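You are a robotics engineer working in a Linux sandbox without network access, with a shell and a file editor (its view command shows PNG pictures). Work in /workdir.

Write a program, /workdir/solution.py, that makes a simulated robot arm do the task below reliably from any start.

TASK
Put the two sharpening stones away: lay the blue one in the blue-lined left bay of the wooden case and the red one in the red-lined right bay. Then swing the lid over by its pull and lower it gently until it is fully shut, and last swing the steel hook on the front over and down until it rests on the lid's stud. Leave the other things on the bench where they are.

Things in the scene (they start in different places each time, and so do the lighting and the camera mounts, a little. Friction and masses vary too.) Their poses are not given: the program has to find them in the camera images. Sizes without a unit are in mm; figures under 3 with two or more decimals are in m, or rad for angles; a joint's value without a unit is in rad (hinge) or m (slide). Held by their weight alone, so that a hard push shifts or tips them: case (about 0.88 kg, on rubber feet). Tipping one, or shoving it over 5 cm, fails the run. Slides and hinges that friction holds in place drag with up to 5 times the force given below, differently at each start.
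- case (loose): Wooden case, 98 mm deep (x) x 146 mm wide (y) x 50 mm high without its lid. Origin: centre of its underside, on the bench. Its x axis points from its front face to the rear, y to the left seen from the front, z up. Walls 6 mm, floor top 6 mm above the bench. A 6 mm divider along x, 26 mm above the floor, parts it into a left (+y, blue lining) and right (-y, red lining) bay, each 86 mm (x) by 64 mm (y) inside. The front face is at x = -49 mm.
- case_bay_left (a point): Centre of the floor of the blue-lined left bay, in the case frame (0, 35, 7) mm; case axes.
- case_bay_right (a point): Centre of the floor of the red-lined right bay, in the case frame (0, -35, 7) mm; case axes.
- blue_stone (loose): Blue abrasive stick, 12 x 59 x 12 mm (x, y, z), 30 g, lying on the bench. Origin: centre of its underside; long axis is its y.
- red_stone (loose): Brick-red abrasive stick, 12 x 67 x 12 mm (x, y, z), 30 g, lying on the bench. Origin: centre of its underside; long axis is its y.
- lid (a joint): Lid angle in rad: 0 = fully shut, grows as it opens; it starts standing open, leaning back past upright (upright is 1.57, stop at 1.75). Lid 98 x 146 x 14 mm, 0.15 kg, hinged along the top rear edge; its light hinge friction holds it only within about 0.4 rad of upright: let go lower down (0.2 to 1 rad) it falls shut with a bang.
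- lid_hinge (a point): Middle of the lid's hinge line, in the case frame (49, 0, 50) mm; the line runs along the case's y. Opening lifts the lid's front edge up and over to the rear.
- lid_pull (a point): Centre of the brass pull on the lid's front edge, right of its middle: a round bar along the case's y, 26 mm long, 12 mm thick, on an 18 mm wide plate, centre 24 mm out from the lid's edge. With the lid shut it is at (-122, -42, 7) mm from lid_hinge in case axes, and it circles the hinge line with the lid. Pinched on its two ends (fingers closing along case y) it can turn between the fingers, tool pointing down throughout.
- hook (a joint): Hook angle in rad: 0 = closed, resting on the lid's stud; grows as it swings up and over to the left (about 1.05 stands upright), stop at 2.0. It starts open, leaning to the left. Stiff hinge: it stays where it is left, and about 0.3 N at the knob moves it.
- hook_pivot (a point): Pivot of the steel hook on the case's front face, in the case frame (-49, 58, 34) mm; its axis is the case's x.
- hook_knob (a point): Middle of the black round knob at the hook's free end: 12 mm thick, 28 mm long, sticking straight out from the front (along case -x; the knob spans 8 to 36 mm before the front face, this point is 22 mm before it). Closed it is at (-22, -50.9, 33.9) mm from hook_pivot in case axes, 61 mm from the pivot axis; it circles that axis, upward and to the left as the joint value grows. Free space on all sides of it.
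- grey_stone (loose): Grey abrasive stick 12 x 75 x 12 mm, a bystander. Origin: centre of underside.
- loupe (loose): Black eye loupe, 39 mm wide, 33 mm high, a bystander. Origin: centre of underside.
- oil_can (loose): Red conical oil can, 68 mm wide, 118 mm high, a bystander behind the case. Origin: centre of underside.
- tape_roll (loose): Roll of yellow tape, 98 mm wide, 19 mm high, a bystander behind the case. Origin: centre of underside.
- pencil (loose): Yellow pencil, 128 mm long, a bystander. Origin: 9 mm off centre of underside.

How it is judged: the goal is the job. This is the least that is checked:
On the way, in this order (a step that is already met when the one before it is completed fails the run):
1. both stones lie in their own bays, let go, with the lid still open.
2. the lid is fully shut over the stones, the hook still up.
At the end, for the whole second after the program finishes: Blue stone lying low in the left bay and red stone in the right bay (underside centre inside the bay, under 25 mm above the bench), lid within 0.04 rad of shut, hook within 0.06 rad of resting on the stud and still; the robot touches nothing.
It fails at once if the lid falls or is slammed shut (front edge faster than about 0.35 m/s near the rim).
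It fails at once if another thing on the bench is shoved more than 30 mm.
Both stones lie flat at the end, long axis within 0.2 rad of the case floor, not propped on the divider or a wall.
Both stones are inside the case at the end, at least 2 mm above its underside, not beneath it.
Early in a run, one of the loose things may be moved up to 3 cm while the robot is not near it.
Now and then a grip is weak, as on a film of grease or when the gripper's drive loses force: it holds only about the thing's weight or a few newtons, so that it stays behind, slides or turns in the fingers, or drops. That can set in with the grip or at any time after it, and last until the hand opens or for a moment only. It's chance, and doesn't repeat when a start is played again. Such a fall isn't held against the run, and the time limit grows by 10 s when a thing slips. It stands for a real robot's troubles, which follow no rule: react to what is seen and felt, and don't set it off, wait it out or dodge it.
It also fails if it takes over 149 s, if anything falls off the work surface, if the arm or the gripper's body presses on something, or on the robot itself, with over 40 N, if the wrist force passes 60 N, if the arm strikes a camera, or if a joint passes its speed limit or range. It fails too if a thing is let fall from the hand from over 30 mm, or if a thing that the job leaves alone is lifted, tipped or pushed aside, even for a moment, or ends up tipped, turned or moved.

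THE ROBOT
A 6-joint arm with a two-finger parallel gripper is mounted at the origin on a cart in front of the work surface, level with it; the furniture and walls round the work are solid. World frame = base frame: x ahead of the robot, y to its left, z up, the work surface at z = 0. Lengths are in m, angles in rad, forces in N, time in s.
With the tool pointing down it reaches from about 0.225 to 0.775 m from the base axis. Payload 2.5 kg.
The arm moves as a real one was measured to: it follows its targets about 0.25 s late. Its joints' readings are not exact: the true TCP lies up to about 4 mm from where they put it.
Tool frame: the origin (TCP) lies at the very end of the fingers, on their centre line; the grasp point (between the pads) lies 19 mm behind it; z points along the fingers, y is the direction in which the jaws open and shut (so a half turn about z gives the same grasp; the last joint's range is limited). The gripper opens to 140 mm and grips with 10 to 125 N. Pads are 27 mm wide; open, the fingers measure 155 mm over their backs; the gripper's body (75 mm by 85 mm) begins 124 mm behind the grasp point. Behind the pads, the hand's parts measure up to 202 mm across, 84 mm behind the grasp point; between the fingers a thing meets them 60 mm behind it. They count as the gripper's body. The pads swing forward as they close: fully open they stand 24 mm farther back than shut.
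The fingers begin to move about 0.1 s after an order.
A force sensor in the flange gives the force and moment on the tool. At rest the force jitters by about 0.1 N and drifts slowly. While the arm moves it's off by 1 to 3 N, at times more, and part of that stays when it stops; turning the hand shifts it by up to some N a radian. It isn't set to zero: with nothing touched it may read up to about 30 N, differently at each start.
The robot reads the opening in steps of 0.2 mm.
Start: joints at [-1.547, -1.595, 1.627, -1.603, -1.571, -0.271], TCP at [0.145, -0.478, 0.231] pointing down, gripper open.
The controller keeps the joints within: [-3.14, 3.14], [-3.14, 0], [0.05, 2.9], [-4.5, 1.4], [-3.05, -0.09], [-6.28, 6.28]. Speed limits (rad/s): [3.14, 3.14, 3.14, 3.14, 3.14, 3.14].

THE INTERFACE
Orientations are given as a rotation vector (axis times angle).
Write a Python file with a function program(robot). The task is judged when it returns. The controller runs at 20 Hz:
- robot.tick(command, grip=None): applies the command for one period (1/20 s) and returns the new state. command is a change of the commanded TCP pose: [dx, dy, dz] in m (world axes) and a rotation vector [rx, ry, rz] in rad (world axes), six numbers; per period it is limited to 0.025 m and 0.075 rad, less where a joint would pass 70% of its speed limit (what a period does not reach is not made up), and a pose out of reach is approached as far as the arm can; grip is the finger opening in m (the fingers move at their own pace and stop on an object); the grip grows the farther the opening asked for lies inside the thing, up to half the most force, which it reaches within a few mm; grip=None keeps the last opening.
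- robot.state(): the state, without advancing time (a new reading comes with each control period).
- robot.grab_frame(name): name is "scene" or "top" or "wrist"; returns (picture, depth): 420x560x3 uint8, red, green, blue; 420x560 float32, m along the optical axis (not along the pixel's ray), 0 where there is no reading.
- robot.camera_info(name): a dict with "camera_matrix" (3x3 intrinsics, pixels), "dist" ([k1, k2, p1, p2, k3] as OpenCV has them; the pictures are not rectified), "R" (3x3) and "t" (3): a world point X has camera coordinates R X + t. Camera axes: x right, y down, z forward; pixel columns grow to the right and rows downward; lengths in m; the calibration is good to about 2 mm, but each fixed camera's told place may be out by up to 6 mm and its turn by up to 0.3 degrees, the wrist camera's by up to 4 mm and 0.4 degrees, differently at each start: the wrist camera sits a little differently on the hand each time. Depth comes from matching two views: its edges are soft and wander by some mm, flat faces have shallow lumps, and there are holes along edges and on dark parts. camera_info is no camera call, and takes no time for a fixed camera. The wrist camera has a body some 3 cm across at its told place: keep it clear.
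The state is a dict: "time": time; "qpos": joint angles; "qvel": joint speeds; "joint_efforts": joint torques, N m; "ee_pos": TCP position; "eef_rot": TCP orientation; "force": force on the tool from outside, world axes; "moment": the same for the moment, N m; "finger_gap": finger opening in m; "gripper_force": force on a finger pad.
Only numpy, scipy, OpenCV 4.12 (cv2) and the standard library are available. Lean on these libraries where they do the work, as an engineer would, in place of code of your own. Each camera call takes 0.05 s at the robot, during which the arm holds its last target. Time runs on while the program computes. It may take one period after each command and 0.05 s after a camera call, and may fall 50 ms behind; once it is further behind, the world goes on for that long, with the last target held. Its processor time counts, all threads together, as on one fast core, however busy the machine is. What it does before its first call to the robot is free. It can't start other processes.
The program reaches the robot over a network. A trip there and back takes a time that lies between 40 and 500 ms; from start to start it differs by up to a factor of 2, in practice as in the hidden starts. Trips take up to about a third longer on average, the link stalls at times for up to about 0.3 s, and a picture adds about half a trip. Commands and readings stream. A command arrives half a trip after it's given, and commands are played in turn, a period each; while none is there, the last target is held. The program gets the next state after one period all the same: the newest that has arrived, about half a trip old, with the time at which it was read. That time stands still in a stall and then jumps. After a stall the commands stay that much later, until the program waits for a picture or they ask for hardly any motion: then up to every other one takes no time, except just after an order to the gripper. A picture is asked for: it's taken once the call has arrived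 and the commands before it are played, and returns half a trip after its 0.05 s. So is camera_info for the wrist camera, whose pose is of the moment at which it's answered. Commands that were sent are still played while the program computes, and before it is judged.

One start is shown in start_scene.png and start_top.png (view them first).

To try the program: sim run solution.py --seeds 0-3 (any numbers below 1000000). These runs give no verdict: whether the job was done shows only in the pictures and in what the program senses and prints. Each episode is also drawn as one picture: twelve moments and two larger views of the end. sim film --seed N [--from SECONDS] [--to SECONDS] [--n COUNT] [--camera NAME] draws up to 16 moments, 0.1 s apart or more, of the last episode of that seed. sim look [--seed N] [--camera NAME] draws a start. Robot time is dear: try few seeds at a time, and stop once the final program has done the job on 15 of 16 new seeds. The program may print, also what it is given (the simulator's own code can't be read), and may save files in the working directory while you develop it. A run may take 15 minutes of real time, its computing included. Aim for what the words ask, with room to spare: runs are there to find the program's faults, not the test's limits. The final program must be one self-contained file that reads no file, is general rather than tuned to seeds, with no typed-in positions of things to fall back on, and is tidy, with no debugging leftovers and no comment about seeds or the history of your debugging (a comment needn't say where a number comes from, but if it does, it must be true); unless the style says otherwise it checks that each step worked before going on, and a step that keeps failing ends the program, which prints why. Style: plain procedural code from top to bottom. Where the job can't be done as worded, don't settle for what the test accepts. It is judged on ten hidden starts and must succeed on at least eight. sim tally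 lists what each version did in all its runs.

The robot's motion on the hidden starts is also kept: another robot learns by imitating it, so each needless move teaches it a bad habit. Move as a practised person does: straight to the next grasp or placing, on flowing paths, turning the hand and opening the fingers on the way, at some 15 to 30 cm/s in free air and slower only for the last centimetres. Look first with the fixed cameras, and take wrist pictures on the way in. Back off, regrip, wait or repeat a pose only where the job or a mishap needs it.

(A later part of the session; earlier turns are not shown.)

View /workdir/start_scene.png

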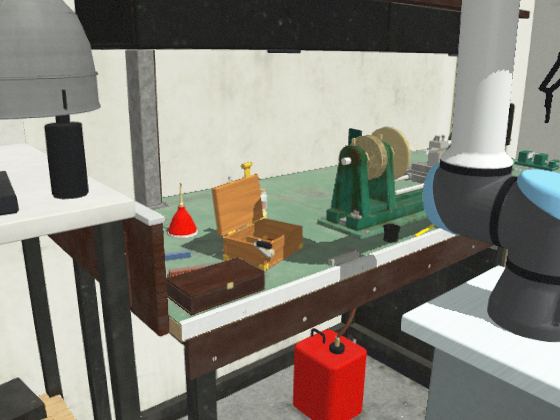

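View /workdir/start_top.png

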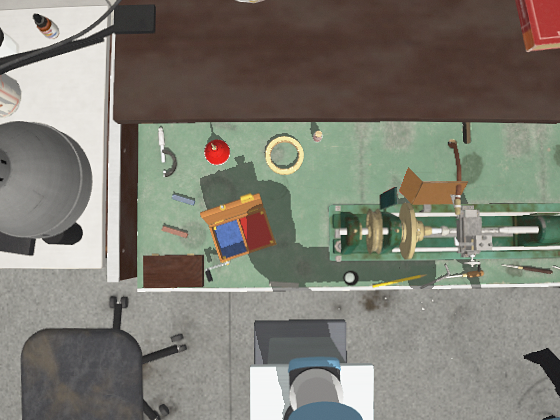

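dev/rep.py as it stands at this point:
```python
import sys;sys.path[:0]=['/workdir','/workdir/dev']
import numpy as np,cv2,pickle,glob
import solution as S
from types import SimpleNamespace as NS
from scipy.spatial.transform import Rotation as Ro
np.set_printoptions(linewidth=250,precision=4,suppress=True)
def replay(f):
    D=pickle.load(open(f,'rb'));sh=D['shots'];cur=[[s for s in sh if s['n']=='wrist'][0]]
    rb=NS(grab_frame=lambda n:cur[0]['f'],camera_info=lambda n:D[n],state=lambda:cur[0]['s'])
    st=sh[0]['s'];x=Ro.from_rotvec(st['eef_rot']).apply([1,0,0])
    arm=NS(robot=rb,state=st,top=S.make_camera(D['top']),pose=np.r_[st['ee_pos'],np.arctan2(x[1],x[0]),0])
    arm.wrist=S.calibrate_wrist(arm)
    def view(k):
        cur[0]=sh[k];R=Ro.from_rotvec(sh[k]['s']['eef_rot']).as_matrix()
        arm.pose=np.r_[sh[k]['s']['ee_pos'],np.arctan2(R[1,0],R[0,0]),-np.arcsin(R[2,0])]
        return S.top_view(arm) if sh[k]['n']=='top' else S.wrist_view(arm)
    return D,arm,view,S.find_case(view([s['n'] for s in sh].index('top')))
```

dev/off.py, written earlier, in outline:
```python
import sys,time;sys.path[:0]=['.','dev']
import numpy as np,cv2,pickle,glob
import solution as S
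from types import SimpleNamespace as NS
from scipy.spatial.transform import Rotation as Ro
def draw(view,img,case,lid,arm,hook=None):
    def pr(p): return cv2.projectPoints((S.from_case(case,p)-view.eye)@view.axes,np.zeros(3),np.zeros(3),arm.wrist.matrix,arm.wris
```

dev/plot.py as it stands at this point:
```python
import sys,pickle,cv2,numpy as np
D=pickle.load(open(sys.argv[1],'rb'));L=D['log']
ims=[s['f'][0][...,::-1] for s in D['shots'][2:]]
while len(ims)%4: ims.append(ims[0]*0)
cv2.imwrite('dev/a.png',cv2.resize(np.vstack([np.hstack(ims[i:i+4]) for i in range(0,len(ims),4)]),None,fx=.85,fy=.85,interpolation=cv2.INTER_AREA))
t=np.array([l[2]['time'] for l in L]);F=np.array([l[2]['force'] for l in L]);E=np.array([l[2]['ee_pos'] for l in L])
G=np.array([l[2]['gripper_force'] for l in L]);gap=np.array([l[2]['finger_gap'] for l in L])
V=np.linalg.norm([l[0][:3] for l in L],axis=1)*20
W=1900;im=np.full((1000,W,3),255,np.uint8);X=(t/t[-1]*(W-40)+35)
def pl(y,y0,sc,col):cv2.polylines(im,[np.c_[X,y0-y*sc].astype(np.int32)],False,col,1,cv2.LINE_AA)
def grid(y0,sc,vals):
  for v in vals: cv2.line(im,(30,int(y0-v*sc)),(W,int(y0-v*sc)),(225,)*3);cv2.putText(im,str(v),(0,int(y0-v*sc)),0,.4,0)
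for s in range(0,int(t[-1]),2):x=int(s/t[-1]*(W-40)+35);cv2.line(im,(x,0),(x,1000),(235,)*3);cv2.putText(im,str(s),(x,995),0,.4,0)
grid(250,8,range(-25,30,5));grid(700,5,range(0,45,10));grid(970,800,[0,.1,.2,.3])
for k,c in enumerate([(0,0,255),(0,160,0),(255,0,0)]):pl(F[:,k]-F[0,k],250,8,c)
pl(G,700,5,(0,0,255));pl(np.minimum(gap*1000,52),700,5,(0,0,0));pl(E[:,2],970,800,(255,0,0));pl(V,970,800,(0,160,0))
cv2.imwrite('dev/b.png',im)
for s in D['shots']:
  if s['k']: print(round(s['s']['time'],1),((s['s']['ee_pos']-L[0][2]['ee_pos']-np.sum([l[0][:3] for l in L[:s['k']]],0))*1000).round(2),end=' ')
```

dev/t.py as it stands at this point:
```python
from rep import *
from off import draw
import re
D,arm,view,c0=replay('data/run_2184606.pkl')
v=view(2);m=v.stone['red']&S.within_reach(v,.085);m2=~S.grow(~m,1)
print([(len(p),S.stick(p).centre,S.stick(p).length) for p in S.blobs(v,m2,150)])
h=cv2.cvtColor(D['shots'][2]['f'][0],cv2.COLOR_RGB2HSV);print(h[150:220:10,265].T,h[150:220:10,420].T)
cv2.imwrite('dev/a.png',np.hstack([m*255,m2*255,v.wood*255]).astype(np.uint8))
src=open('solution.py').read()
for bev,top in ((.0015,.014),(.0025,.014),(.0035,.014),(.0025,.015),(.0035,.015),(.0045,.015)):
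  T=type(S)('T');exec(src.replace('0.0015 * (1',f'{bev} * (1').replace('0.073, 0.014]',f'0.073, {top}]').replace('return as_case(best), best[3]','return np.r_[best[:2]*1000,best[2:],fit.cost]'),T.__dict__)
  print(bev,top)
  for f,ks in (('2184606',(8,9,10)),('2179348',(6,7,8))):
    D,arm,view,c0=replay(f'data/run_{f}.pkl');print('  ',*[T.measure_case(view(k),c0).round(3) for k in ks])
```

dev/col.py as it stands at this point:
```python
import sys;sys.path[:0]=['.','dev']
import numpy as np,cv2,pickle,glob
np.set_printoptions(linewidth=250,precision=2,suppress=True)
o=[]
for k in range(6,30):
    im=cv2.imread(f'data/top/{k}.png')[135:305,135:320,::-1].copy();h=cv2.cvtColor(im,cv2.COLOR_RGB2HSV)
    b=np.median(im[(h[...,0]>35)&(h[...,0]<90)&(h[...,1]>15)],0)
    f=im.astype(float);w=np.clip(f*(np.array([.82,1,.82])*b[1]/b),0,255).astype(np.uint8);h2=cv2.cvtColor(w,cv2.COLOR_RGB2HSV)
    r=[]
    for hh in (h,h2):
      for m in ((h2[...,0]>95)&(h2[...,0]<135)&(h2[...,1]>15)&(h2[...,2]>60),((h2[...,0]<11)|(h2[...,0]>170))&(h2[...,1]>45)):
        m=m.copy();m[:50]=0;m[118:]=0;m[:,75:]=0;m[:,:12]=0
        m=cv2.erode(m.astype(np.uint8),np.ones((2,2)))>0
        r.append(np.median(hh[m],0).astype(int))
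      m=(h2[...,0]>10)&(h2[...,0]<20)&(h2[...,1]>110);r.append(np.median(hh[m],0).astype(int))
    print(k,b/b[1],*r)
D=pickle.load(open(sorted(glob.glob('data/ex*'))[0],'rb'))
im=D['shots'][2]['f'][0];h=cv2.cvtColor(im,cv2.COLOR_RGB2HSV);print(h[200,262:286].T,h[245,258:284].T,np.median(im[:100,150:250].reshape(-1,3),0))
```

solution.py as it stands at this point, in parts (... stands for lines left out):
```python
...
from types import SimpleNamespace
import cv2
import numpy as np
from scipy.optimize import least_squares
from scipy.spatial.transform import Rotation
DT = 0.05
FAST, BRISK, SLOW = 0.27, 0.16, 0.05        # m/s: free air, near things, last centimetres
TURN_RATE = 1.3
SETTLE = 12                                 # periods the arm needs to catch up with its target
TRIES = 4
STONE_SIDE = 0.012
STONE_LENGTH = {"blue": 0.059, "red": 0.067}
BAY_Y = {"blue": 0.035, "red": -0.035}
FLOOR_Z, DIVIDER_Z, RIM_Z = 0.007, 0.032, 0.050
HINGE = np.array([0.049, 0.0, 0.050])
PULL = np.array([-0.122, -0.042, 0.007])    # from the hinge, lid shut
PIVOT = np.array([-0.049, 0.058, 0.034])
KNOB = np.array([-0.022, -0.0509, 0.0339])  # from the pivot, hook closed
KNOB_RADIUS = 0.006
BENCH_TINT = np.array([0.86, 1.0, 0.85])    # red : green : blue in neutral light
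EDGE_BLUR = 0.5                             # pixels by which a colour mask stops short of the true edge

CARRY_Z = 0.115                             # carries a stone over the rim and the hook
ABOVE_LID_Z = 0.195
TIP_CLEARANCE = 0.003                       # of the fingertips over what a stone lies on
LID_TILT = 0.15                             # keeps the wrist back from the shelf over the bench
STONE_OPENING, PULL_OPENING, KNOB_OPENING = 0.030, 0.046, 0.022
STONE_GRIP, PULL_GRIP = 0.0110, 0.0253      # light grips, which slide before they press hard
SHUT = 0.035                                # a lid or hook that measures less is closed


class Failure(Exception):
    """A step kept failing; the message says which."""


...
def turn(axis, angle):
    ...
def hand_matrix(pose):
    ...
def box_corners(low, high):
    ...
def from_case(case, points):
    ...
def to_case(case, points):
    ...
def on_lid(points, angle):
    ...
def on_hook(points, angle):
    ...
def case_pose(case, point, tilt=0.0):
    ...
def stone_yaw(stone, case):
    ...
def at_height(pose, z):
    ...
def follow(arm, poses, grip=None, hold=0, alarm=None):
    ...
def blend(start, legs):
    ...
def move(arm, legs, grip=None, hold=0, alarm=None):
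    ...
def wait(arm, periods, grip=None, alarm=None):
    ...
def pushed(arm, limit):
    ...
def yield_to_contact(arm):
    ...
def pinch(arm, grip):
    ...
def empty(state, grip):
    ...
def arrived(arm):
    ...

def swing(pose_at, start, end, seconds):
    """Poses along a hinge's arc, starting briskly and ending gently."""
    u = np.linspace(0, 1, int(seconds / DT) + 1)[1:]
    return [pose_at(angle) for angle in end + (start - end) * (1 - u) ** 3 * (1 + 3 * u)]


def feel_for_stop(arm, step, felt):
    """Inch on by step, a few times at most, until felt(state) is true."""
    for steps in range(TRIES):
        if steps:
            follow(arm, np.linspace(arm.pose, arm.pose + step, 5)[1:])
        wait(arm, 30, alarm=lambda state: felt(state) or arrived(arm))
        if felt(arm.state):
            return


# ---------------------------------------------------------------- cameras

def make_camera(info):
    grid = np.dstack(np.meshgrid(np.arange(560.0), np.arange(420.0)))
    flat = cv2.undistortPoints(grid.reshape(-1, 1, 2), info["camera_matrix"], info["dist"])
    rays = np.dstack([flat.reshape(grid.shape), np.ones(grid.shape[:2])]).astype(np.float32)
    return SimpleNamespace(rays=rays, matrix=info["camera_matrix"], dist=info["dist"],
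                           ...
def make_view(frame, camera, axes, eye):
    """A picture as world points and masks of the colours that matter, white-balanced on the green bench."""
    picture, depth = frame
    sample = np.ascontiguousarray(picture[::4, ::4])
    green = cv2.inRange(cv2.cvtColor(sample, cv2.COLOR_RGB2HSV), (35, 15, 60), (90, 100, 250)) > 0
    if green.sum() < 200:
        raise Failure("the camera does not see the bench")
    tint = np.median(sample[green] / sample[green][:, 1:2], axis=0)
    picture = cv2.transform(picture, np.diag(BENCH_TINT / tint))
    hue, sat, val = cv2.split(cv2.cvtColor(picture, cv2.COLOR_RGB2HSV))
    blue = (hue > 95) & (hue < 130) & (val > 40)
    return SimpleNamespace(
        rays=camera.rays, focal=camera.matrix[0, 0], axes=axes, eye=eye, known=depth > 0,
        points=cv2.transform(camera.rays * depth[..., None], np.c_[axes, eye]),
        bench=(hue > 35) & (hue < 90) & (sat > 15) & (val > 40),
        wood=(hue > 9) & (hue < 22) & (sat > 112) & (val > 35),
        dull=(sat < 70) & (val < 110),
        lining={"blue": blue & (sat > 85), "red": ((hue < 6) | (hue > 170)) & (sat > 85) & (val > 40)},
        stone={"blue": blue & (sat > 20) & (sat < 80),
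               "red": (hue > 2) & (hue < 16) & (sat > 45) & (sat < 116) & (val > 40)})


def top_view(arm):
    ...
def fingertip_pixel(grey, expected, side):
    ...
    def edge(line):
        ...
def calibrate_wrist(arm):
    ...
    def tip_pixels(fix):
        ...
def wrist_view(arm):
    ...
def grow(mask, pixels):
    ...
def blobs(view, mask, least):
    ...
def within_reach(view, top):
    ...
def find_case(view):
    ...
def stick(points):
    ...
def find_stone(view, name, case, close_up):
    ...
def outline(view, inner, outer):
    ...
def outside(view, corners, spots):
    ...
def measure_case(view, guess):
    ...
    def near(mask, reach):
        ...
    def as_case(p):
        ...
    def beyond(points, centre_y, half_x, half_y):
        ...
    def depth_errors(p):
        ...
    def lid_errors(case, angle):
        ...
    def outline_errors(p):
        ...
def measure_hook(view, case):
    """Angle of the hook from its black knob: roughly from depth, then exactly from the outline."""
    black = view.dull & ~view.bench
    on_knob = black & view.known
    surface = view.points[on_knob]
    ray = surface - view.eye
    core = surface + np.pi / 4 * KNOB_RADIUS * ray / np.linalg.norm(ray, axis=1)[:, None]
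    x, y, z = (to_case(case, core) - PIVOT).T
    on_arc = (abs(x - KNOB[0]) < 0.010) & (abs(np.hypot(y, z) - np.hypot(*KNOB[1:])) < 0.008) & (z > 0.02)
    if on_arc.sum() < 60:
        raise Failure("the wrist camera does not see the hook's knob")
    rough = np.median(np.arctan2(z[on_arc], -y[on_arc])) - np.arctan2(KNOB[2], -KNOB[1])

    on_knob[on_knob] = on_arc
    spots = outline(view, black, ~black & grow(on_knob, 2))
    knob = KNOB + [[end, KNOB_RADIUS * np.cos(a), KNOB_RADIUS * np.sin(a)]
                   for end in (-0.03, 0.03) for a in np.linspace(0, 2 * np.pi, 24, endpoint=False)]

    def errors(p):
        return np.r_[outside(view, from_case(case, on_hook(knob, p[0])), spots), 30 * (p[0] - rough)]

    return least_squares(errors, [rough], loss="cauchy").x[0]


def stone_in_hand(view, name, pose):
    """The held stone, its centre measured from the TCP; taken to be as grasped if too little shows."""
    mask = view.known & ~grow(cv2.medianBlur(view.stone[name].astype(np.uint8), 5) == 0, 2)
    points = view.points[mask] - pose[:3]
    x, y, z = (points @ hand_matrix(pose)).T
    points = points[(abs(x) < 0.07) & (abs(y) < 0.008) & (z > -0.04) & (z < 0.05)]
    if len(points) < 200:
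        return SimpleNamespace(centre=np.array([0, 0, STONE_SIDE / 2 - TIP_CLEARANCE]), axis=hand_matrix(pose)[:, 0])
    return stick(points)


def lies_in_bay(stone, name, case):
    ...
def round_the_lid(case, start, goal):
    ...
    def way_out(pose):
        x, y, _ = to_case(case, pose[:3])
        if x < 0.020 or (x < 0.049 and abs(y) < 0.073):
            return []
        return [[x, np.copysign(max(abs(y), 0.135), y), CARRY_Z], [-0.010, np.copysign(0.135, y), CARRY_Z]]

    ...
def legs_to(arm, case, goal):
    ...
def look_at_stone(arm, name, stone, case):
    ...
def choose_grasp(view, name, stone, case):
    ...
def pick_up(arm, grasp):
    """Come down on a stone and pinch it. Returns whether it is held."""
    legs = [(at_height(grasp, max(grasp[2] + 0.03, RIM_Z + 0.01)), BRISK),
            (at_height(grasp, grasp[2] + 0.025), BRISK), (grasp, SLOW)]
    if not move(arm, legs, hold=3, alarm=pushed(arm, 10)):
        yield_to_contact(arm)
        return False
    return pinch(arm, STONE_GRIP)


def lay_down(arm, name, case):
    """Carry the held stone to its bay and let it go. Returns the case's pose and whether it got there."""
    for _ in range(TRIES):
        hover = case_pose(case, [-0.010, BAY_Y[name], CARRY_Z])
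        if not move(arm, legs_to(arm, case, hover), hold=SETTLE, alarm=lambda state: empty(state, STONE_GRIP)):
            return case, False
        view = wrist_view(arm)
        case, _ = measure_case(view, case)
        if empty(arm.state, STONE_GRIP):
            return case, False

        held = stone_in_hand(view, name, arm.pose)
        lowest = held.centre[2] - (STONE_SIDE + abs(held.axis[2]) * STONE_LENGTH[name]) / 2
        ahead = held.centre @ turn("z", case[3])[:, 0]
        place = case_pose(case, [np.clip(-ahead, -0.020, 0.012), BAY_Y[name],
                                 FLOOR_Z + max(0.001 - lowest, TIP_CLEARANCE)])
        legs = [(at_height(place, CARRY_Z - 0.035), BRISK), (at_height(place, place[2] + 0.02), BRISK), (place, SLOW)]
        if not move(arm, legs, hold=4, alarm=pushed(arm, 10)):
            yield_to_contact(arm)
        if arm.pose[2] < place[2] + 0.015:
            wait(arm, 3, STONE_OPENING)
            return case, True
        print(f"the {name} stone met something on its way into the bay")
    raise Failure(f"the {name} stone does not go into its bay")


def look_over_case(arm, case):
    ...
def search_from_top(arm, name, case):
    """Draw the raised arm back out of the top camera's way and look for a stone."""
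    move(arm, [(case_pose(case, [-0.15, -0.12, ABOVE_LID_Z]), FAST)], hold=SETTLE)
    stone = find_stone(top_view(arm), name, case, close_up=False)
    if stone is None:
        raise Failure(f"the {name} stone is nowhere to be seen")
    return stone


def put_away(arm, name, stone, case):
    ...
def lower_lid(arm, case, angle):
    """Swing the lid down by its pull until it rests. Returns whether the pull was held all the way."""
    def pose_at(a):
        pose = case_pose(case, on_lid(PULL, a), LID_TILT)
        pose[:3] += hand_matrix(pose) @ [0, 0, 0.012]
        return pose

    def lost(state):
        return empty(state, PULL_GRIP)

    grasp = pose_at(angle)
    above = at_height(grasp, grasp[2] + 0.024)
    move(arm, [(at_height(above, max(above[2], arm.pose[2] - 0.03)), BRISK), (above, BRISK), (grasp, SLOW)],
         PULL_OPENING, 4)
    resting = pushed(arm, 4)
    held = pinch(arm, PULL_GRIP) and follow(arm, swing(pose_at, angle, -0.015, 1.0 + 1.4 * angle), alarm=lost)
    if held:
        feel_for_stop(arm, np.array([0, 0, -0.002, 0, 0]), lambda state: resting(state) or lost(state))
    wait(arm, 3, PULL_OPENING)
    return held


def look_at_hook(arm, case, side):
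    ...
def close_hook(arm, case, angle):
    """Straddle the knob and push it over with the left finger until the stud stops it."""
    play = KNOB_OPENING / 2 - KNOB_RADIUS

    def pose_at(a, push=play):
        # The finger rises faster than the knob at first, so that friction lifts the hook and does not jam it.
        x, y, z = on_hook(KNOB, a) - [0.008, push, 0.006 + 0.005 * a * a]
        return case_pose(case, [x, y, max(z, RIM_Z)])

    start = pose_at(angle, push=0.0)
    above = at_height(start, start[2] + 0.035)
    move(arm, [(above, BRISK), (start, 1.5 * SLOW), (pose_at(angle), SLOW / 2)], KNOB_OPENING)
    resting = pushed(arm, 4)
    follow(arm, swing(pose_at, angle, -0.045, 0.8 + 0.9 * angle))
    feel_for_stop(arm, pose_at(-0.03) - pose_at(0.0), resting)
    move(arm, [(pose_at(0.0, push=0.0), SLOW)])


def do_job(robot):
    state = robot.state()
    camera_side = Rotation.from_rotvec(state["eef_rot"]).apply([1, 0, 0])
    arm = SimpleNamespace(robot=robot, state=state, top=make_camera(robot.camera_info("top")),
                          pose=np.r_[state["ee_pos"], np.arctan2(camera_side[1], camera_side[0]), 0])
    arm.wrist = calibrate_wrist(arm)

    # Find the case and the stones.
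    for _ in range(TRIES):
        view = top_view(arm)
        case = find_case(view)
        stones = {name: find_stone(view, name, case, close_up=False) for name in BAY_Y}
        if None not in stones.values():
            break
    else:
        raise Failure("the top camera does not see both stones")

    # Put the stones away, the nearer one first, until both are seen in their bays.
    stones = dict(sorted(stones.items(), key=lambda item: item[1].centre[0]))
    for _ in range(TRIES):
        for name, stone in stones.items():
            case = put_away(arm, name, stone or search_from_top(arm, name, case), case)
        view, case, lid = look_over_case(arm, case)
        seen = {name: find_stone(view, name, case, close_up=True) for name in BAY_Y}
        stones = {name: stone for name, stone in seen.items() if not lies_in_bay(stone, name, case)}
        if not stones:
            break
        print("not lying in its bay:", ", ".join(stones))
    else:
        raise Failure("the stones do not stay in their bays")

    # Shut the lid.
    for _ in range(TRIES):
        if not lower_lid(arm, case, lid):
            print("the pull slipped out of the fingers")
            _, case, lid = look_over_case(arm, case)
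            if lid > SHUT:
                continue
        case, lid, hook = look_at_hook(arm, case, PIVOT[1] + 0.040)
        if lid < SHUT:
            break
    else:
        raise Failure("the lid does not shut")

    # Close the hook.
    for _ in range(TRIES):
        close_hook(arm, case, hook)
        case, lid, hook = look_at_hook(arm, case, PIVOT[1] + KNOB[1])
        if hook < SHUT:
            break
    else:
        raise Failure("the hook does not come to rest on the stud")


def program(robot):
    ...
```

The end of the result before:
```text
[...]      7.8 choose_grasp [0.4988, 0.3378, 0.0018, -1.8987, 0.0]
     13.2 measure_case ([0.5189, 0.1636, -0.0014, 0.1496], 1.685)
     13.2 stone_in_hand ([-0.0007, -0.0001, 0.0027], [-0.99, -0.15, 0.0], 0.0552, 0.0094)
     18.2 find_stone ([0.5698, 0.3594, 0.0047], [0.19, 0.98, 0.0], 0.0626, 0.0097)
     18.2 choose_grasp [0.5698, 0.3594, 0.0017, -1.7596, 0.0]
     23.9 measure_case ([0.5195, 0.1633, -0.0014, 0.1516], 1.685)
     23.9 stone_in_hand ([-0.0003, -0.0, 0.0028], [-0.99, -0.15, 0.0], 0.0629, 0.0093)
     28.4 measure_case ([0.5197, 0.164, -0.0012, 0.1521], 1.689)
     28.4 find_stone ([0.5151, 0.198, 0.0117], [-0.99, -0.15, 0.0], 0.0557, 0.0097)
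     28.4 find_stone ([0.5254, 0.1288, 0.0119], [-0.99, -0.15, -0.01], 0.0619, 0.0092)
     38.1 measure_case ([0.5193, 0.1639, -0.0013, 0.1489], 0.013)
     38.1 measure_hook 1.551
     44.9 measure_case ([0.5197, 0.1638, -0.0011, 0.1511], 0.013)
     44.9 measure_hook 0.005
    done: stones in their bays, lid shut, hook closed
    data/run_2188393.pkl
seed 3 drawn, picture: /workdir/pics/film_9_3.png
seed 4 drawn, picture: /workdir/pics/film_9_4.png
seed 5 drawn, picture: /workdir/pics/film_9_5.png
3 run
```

```bash
cd /workdir; cat > dev/ov.py <<'E'
from rep import *
from off import draw
import sys
o=[]
for f in sys.argv[1:]:
  D,arm,view,c0=replay(f);n=len(D['shots']);r=[]
  for k in (n-3,n-2,n-1):
    v=view(k);c,l=S.measure_case(v,c0)
    try:h=S.measure_hook(v,c)
    except S.Failure:h=None
    print(c,l,h,end=' | ');im=draw(v,D['shots'][k]['f'][0],c,l,arm,h)
    r.append(cv2.resize(im[100:700,150:1050],None,fx=.66,fy=.66) if k==n-3 else im[330:726,60:654] if k==n-2 else im[330:726,250:844])
  print();o.append(np.hstack(r))
cv2.imwrite('dev/c.png',np.vstack(o))
E
python3 dev/ov.py data/run_2188412.pkl data/run_2188549.pkl data/run_2188393.pkl; python3 dev/plot.py data/run_2188412.pkl; mv dev/b.png dev/d.png; python3 dev/plot.py data/run_2188549.pkl
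```

View /workdir/dev/c.png

View /workdir/dev/d.png

View /workdir/dev/b.png

```text
[ 0.4792  0.1432 -0.0013  0.2402] 1.7442162529804575 1.554877550485692 | [ 0.4788  0.1433 -0.0013  0.2352] 0.012581170660725791 1.5552932421749608 | [ 0.479   0.1431 -0.0011  0.2323] 0.011525953414094646 -0.00988163424552717 | 
[ 0.505   0.1598 -0.0029  0.0893] 1.7101935734818334 1.6281588927012975 | [ 0.5047  0.1597 -0.0027  0.0895] 0.015752120361084858 1.5520068915527159 | [ 0.5052  0.1596 -0.0025  0.0856] 0.016155091486349013 0.0021144416882452792 | 
[ 0.5197  0.164  -0.0012  0.1521] 1.689389994232515 1.5678480666786492 | [ 0.5193  0.1639 -0.0013  0.1489] 0.013485479697539847 1.5505980060818396 | [ 0.5197  0.1638 -0.0011  0.1511] 0.012840288768226321 0.004873598992074351 | 
7.8 [ 0.   -0.01  0.  ] 13.5 [-0.    0.02 -0.01] 18.6 [-0.   -0.02  0.05] 24.4 [-0.01  0.01 -0.02] 28.9 [-0.03  0.06 -0.04] 38.9 [ 0.   -0.02  0.  ] 45.6 [ 0.   -0.01 -0.01] 6.7 [-0.02 -0.03  0.07] 12.0 [-0.03  0.03 -0.04] 16.9 [-0.03 -0.03  0.02] 21.5 [-0.04 -0.05  0.06] 26.6 [-0.02  0.01 -0.02] 30.9 [-0.02  0.03 -0.02] 39.7 [-0.02 -0.1  -0.04] 46.0 [-0.01 -0.01 -0.02]
```

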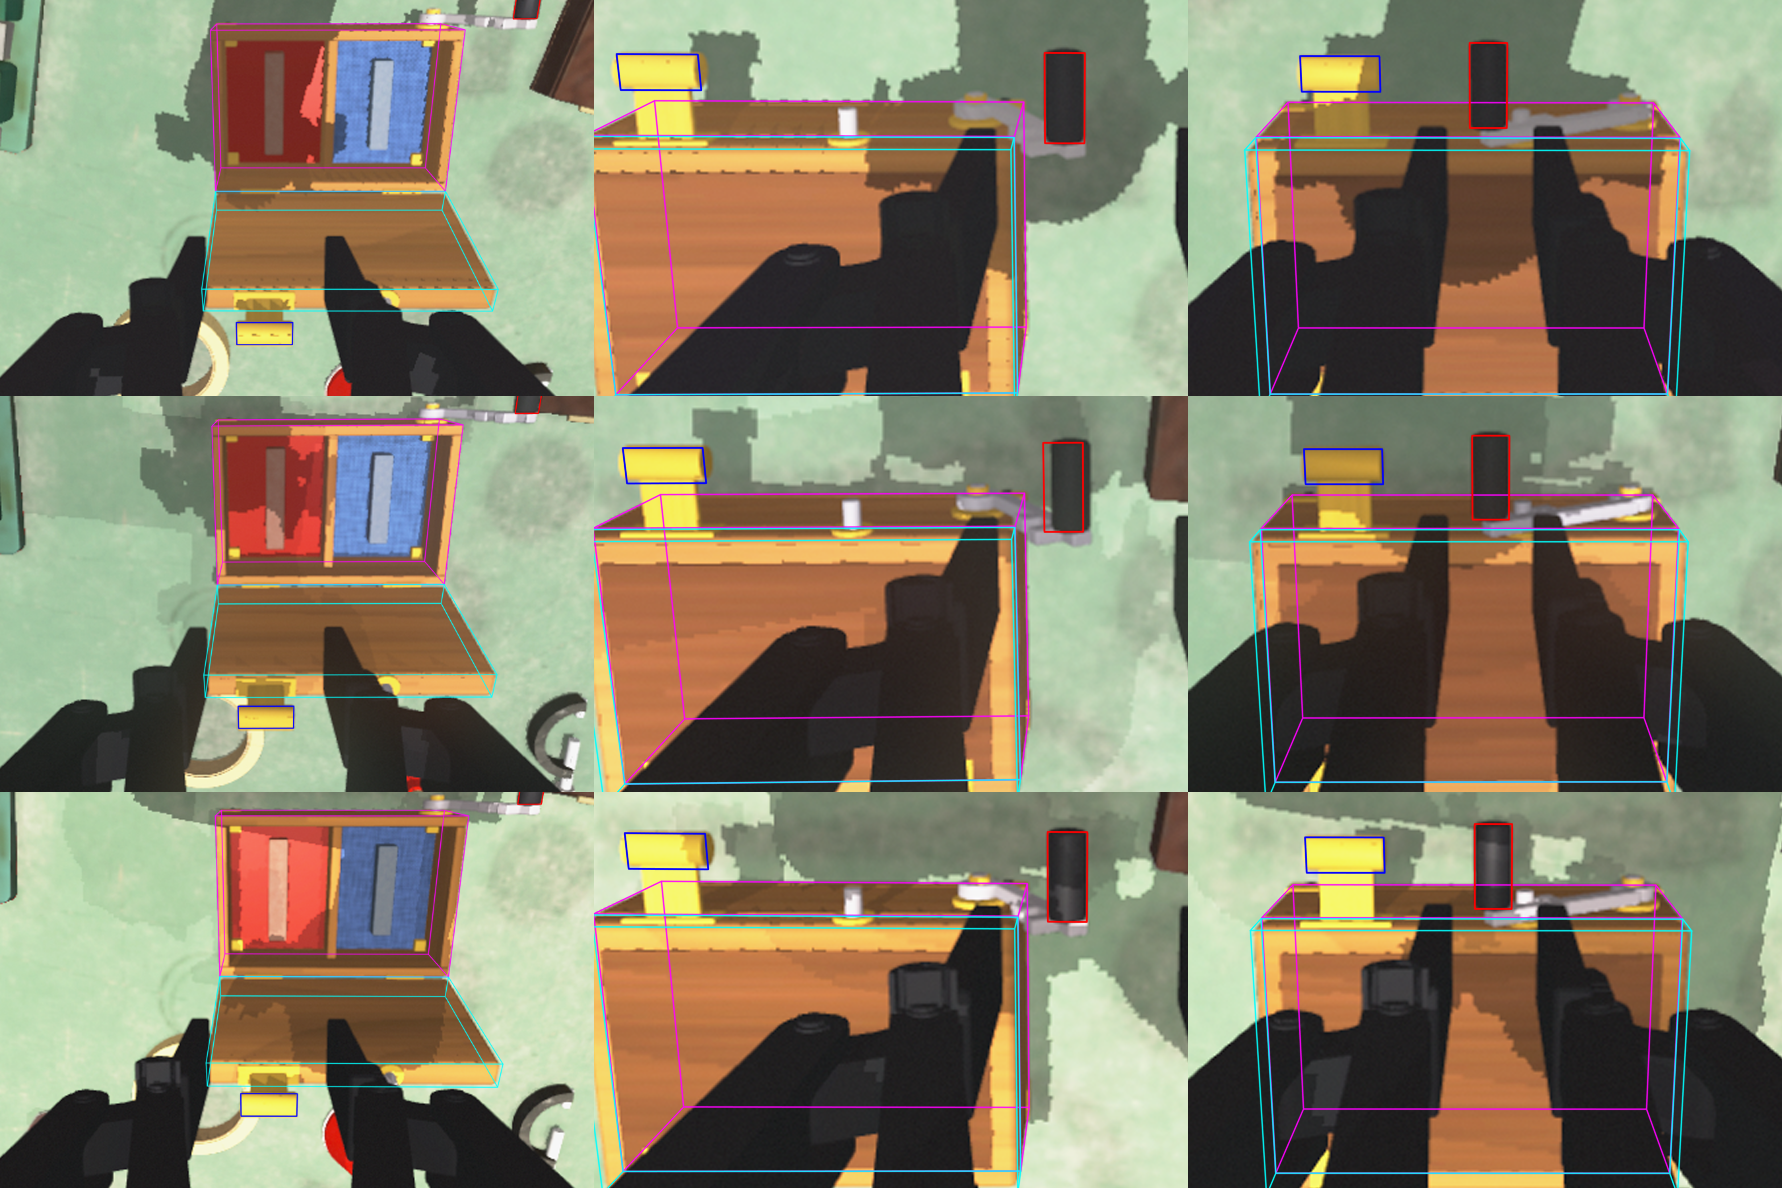

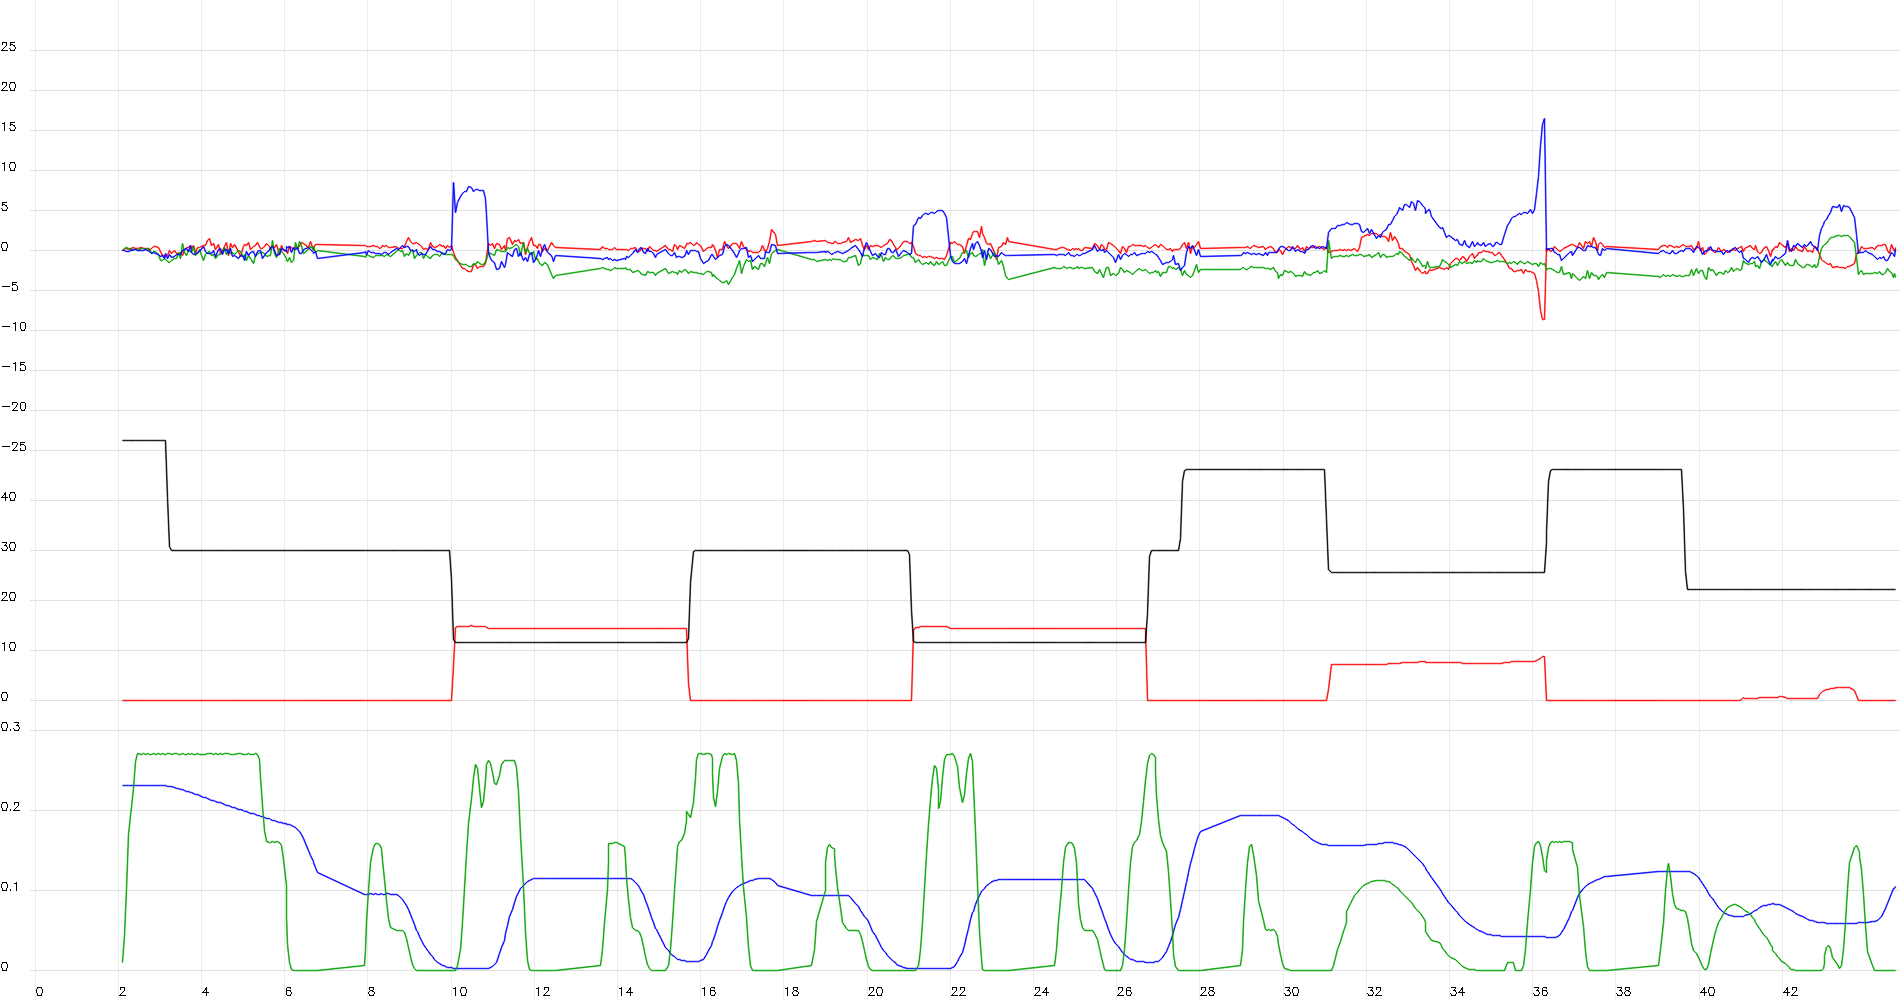

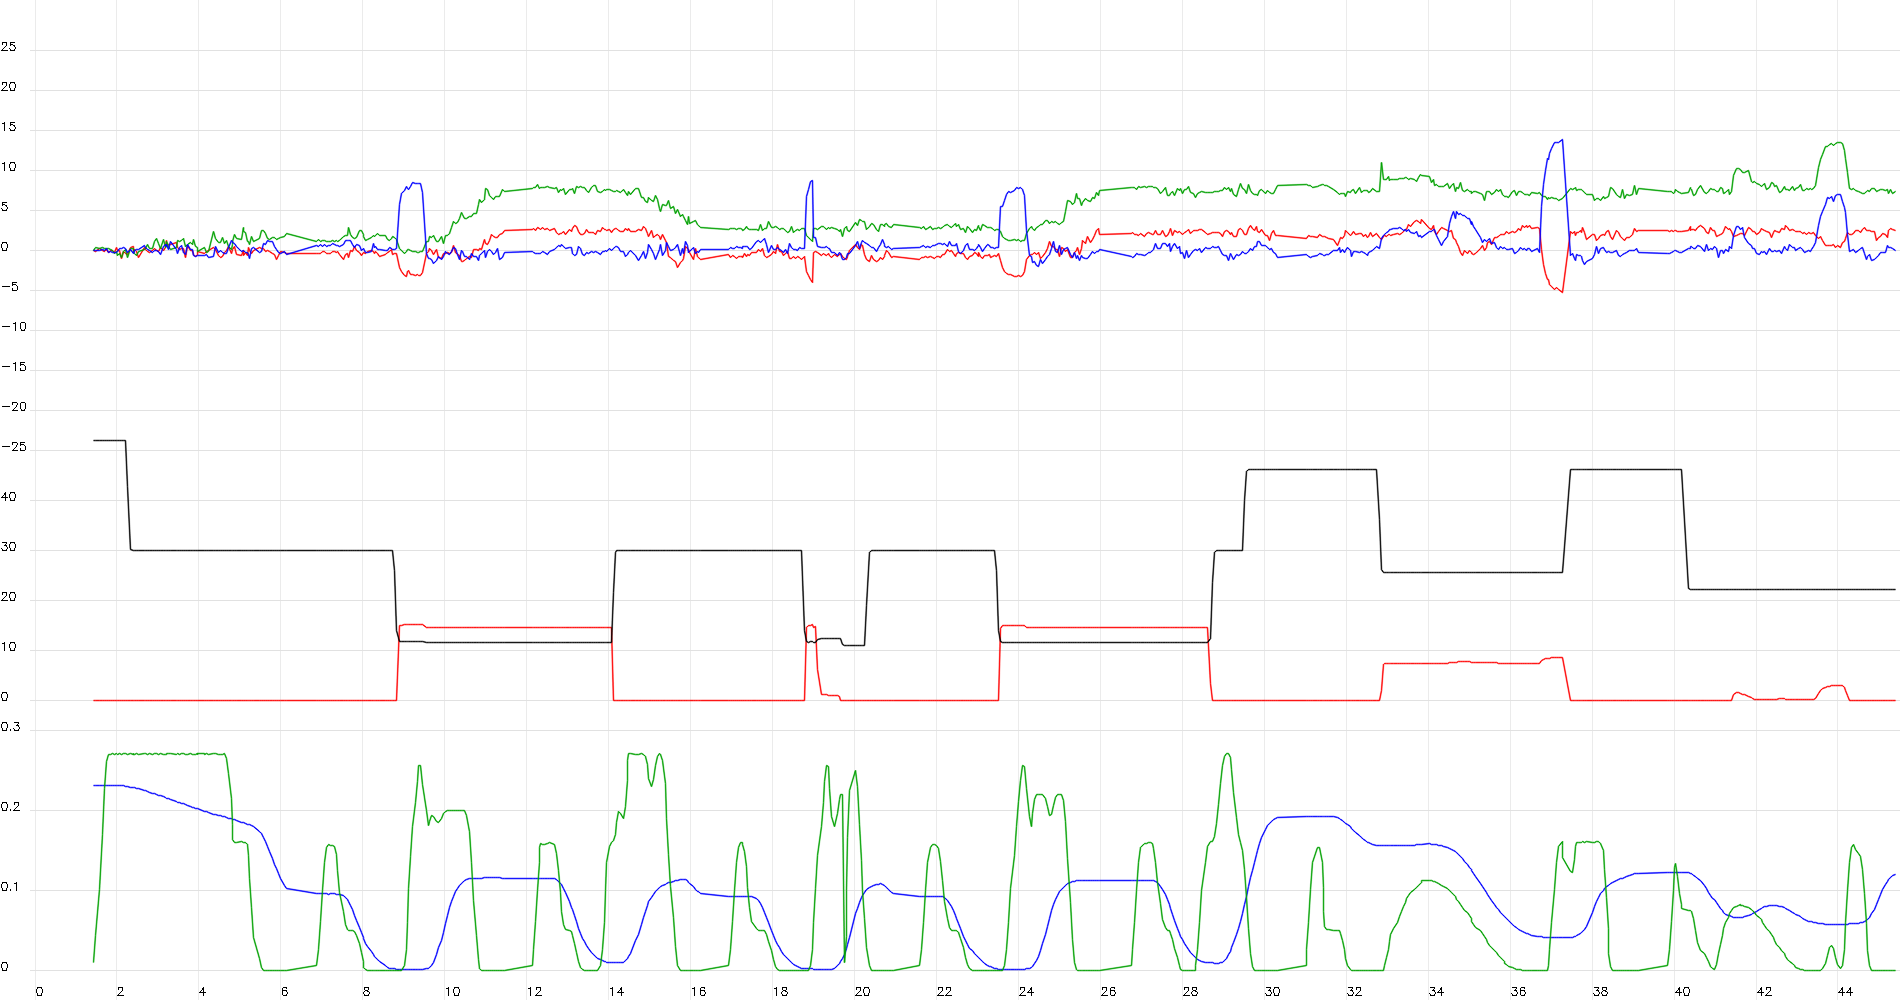

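```bash
cd /workdir; python3 - <<'E'
s=open('solution.py').read()
def rep(a,b):
    global s
    assert a in s,a
    s=s.replace(a,b)
a=s.index('def pinch');b=s.index('def empty')
s=s[:a]+'''def pinch(arm, grip, opening):
    """Close the fingers to grip, and afresh if the hold feels weak. Returns whether they hold something."""
    for attempt in range(TRIES):
        if attempt:
            print("the grip feels weak")
            wait(arm, 40, opening, alarm=lambda state: state["finger_gap"] > opening - 0.003)
        wait(arm, 40, grip, alarm=lambda state: state["finger_gap"] < grip + 0.0025)
        closed = arm.state["time"]
        wait(arm, 20, alarm=lambda state: state["gripper_force"] > FIRM or state["time"] > closed + 0.3)
        if arm.state["gripper_force"] > FIRM or empty(arm.state, grip):
            break
    return not empty(arm.state, grip)


'''+s[b:]
rep("SHUT = 0.035 ","FIRM = 3.0                                  # N on a pad\nSHUT = 0.035 ")
rep("pinch(arm, STONE_GRIP)","pinch(arm, STONE_GRIP, STONE_OPENING)")
a=s.index('def feel_for_stop');b=s.index('# ---------------------------------------------------------------- cameras')
s=s[:a]+'''def feel_for_stop(arm, farthest, speed, felt):
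    """Wait for felt(state) at the end of a swing; if it does not come, creep on towards a pose until it does."""
    wait(arm, 30, alarm=lambda state: felt(state) or arrived(arm))
    if not felt(arm.state):
        move(arm, [(farthest, speed)], hold=SETTLE, alarm=felt)


'''+s[b:]
rep('''    resting = pushed(arm, 4)
    held = pinch(arm, PULL_GRIP) and follow(arm, swing(pose_at, angle, -0.015, 1.0 + 1.4 * angle), alarm=lost)
    if held:
        feel_for_stop(arm, np.array([0, 0, -0.002, 0, 0]), lambda state: resting(state) or lost(state))
''','''    unloaded = arm.state["force"][2]
    held = (pinch(arm, PULL_GRIP, PULL_OPENING)
            and follow(arm, swing(pose_at, angle, -0.016, 1.0 + 1.4 * angle), alarm=lost))
    if held:
        feel_for_stop(arm, at_height(arm.pose, arm.pose[2] - 0.016), 0.003,
                      lambda state: state["force"][2] > unloaded + 3 or lost(state))
''')
rep("feel_for_stop(arm, pose_at(-0.03) - pose_at(0.0), resting)","feel_for_stop(arm, pose_at(-0.12), 0.002, resting)")
rep('''    black = view.dull & ~view.bench
    on_knob = black & view.known
''','''    on_knob = view.dull & view.known
''')
rep('''    spots = outline(view, black, ~black & grow(on_knob, 2))
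''','''    black = view.dull & (view.val < np.median(view.val[on_knob]) + 22)
    spots = outline(view, black, ~black & grow(on_knob, 2))
''')
rep("known=depth > 0,\n","known=depth > 0, val=val,\n")
rep("(abs(y) < 0.008) & (z > -0.04)","(abs(y) < 0.005) & (z > -0.04)")
rep("[-0.010, np.copysign(0.135, y), CARRY_Z]","[-0.015, np.copysign(0.135, y), CARRY_Z]")
rep("[-0.010, BAY_Y[name], CARRY_Z]","[-0.018, BAY_Y[name], CARRY_Z]")
rep('''    """Draw the raised arm back out of the top camera's way and look for a stone."""
    move(arm, [(case_pose(case, [-0.15, -0.12, ABOVE_LID_Z]), FAST)], hold=SETTLE)
''','''    """Draw the arm back out of the top camera's way and look for a stone."""
    aside = case_pose(case, [-0.15, -0.06, ABOVE_LID_Z])
    move(arm, [(at_height(arm.pose, aside[2]), FAST), (aside, FAST)], hold=SETTLE)
''')
rep("        if hook < SHUT:\n","        if hook < SHUT and lid < SHUT:\n")
open('solution.py','w').write(s)
E
python3 dev/ov.py data/run_*
for s in $(seq 30 79); do f=$(sim look --seed $s --camera top | cut -d' ' -f2); mv $f data/top/$s.png; done
cat > dev/t.py <<'E'
from rep import *
D,arm,view,c0=replay('data/run_2179348.pkl');cam=arm.top
d=(-cam.eye[2]+.008)/(cam.rays@cam.axes.T)[...,2]
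o=[]
for k in range(6,80):
  im=cv2.imread(f'data/top/{k}.png');dd=d.astype(np.float32).copy();dd[:110]=0;dd[300:]=0;dd[:,:130]=0
  v=S.make_view((im[...,::-1].copy(),dd),cam,cam.axes,cam.eye)
  try:c=S.find_case(v)
  except S.Failure as e:print(k,e);continue
  st=[S.find_stone(v,n,c,False) for n in S.BAY_Y]
  ok=all(s and .46<s.centre[0]<.61 and .29<s.centre[1]<.4 and s.length>.052 for s in st)
  if not ok: print(k,c,st)
  else:o.append(np.r_[c,st[0].length,st[1].length,st[0].width,st[1].width])
print(len(o),np.min(o,0),np.max(o,0))
E
python3 dev/t.py
```

```text
[ 0.4956  0.1449 -0.001   0.0679] 1.723262507347724 1.7369853545924845 | [ 0.4951  0.1464 -0.0011  0.0604] 0.012340649295481362 1.7075092705410748 | [ 0.4958  0.1451 -0.0006  0.0565] 0.012856080079851092 0.003399527197654438 | 
[ 0.4919  0.1863 -0.0009  0.3478] 1.7285359588419673 1.7383865631909785 | [ 0.4914  0.1867 -0.0007  0.3416] 0.010321104438056443 1.753645365817864 | [ 0.4922  0.186  -0.0008  0.3406] 0.011610932940368524 -0.004601066372406844 | 
[ 0.5197  0.164  -0.0012  0.1521] 1.689389994232515 1.5645345600989367 | [ 0.5193  0.1639 -0.0013  0.1489] 0.013485479697539847 1.5475506797784049 | [ 0.5197  0.1638 -0.0011  0.1511] 0.012840288768226321 0.01025891837172152 | 
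[ 0.4792  0.1432 -0.0013  0.2402] 1.7442162529804575 1.553449670011716 | [ 0.4788  0.1433 -0.0013  0.2352] 0.012581170660725791 1.5566606087362758 | [ 0.479   0.1431 -0.0011  0.2323] 0.011525953414094646 -0.011999708626085313 | 
[ 0.505   0.1598 -0.0029  0.0893] 1.7101935734818334 1.615183602918958 | [ 0.5047  0.1597 -0.0027  0.0895] 0.015752120361084858 1.5967043249937165 | [ 0.5052  0.1596 -0.0025  0.0856] 0.016155091486349013 -0.004004872431273516 | 
40 [0.5045 0.1706 0.     0.0641] [namespace(centre=array([0.5169, 0.3537, 0.002 ]), axis=array([ 0.1359,  0.9907, -0.    ]), length=np.float64(0.05799259257707515), width=np.float64(0.010815101428904787)), namespace(centre=array([ 0.376 , -0.6054,  0.002 ]), axis=array([ 0.1855,  0.9826, -0.    ]), length=np.float64(0.06810520447397247), width=np.float64(0.007113245918196243))]
47 [0.5136 0.1789 0.     0.1406] [namespace(centre=array([0.585 , 0.3357, 0.002 ]), axis=array([-0.2881,  0.9576,  0.    ]), length=np.float64(0.05819193596122597), width=np.float64(0.011116191743291775)), namespace(centre=array([ 0.4281, -0.6063,  0.002 ]), axis=array([ 0.1305,  0.9914, -0.    ]), length=np.float64(0.06768740932803109), width=np.float64(0.007369227454773623))]
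68 the top camera does not see the open case
71 [0.4695 0.1332 0.     0.0601 0.0546 0.06   0.0095 0.0103] [0.5294 0.2232 0.     0.3766 0.0591 0.0681 0.0127 0.0131]
```

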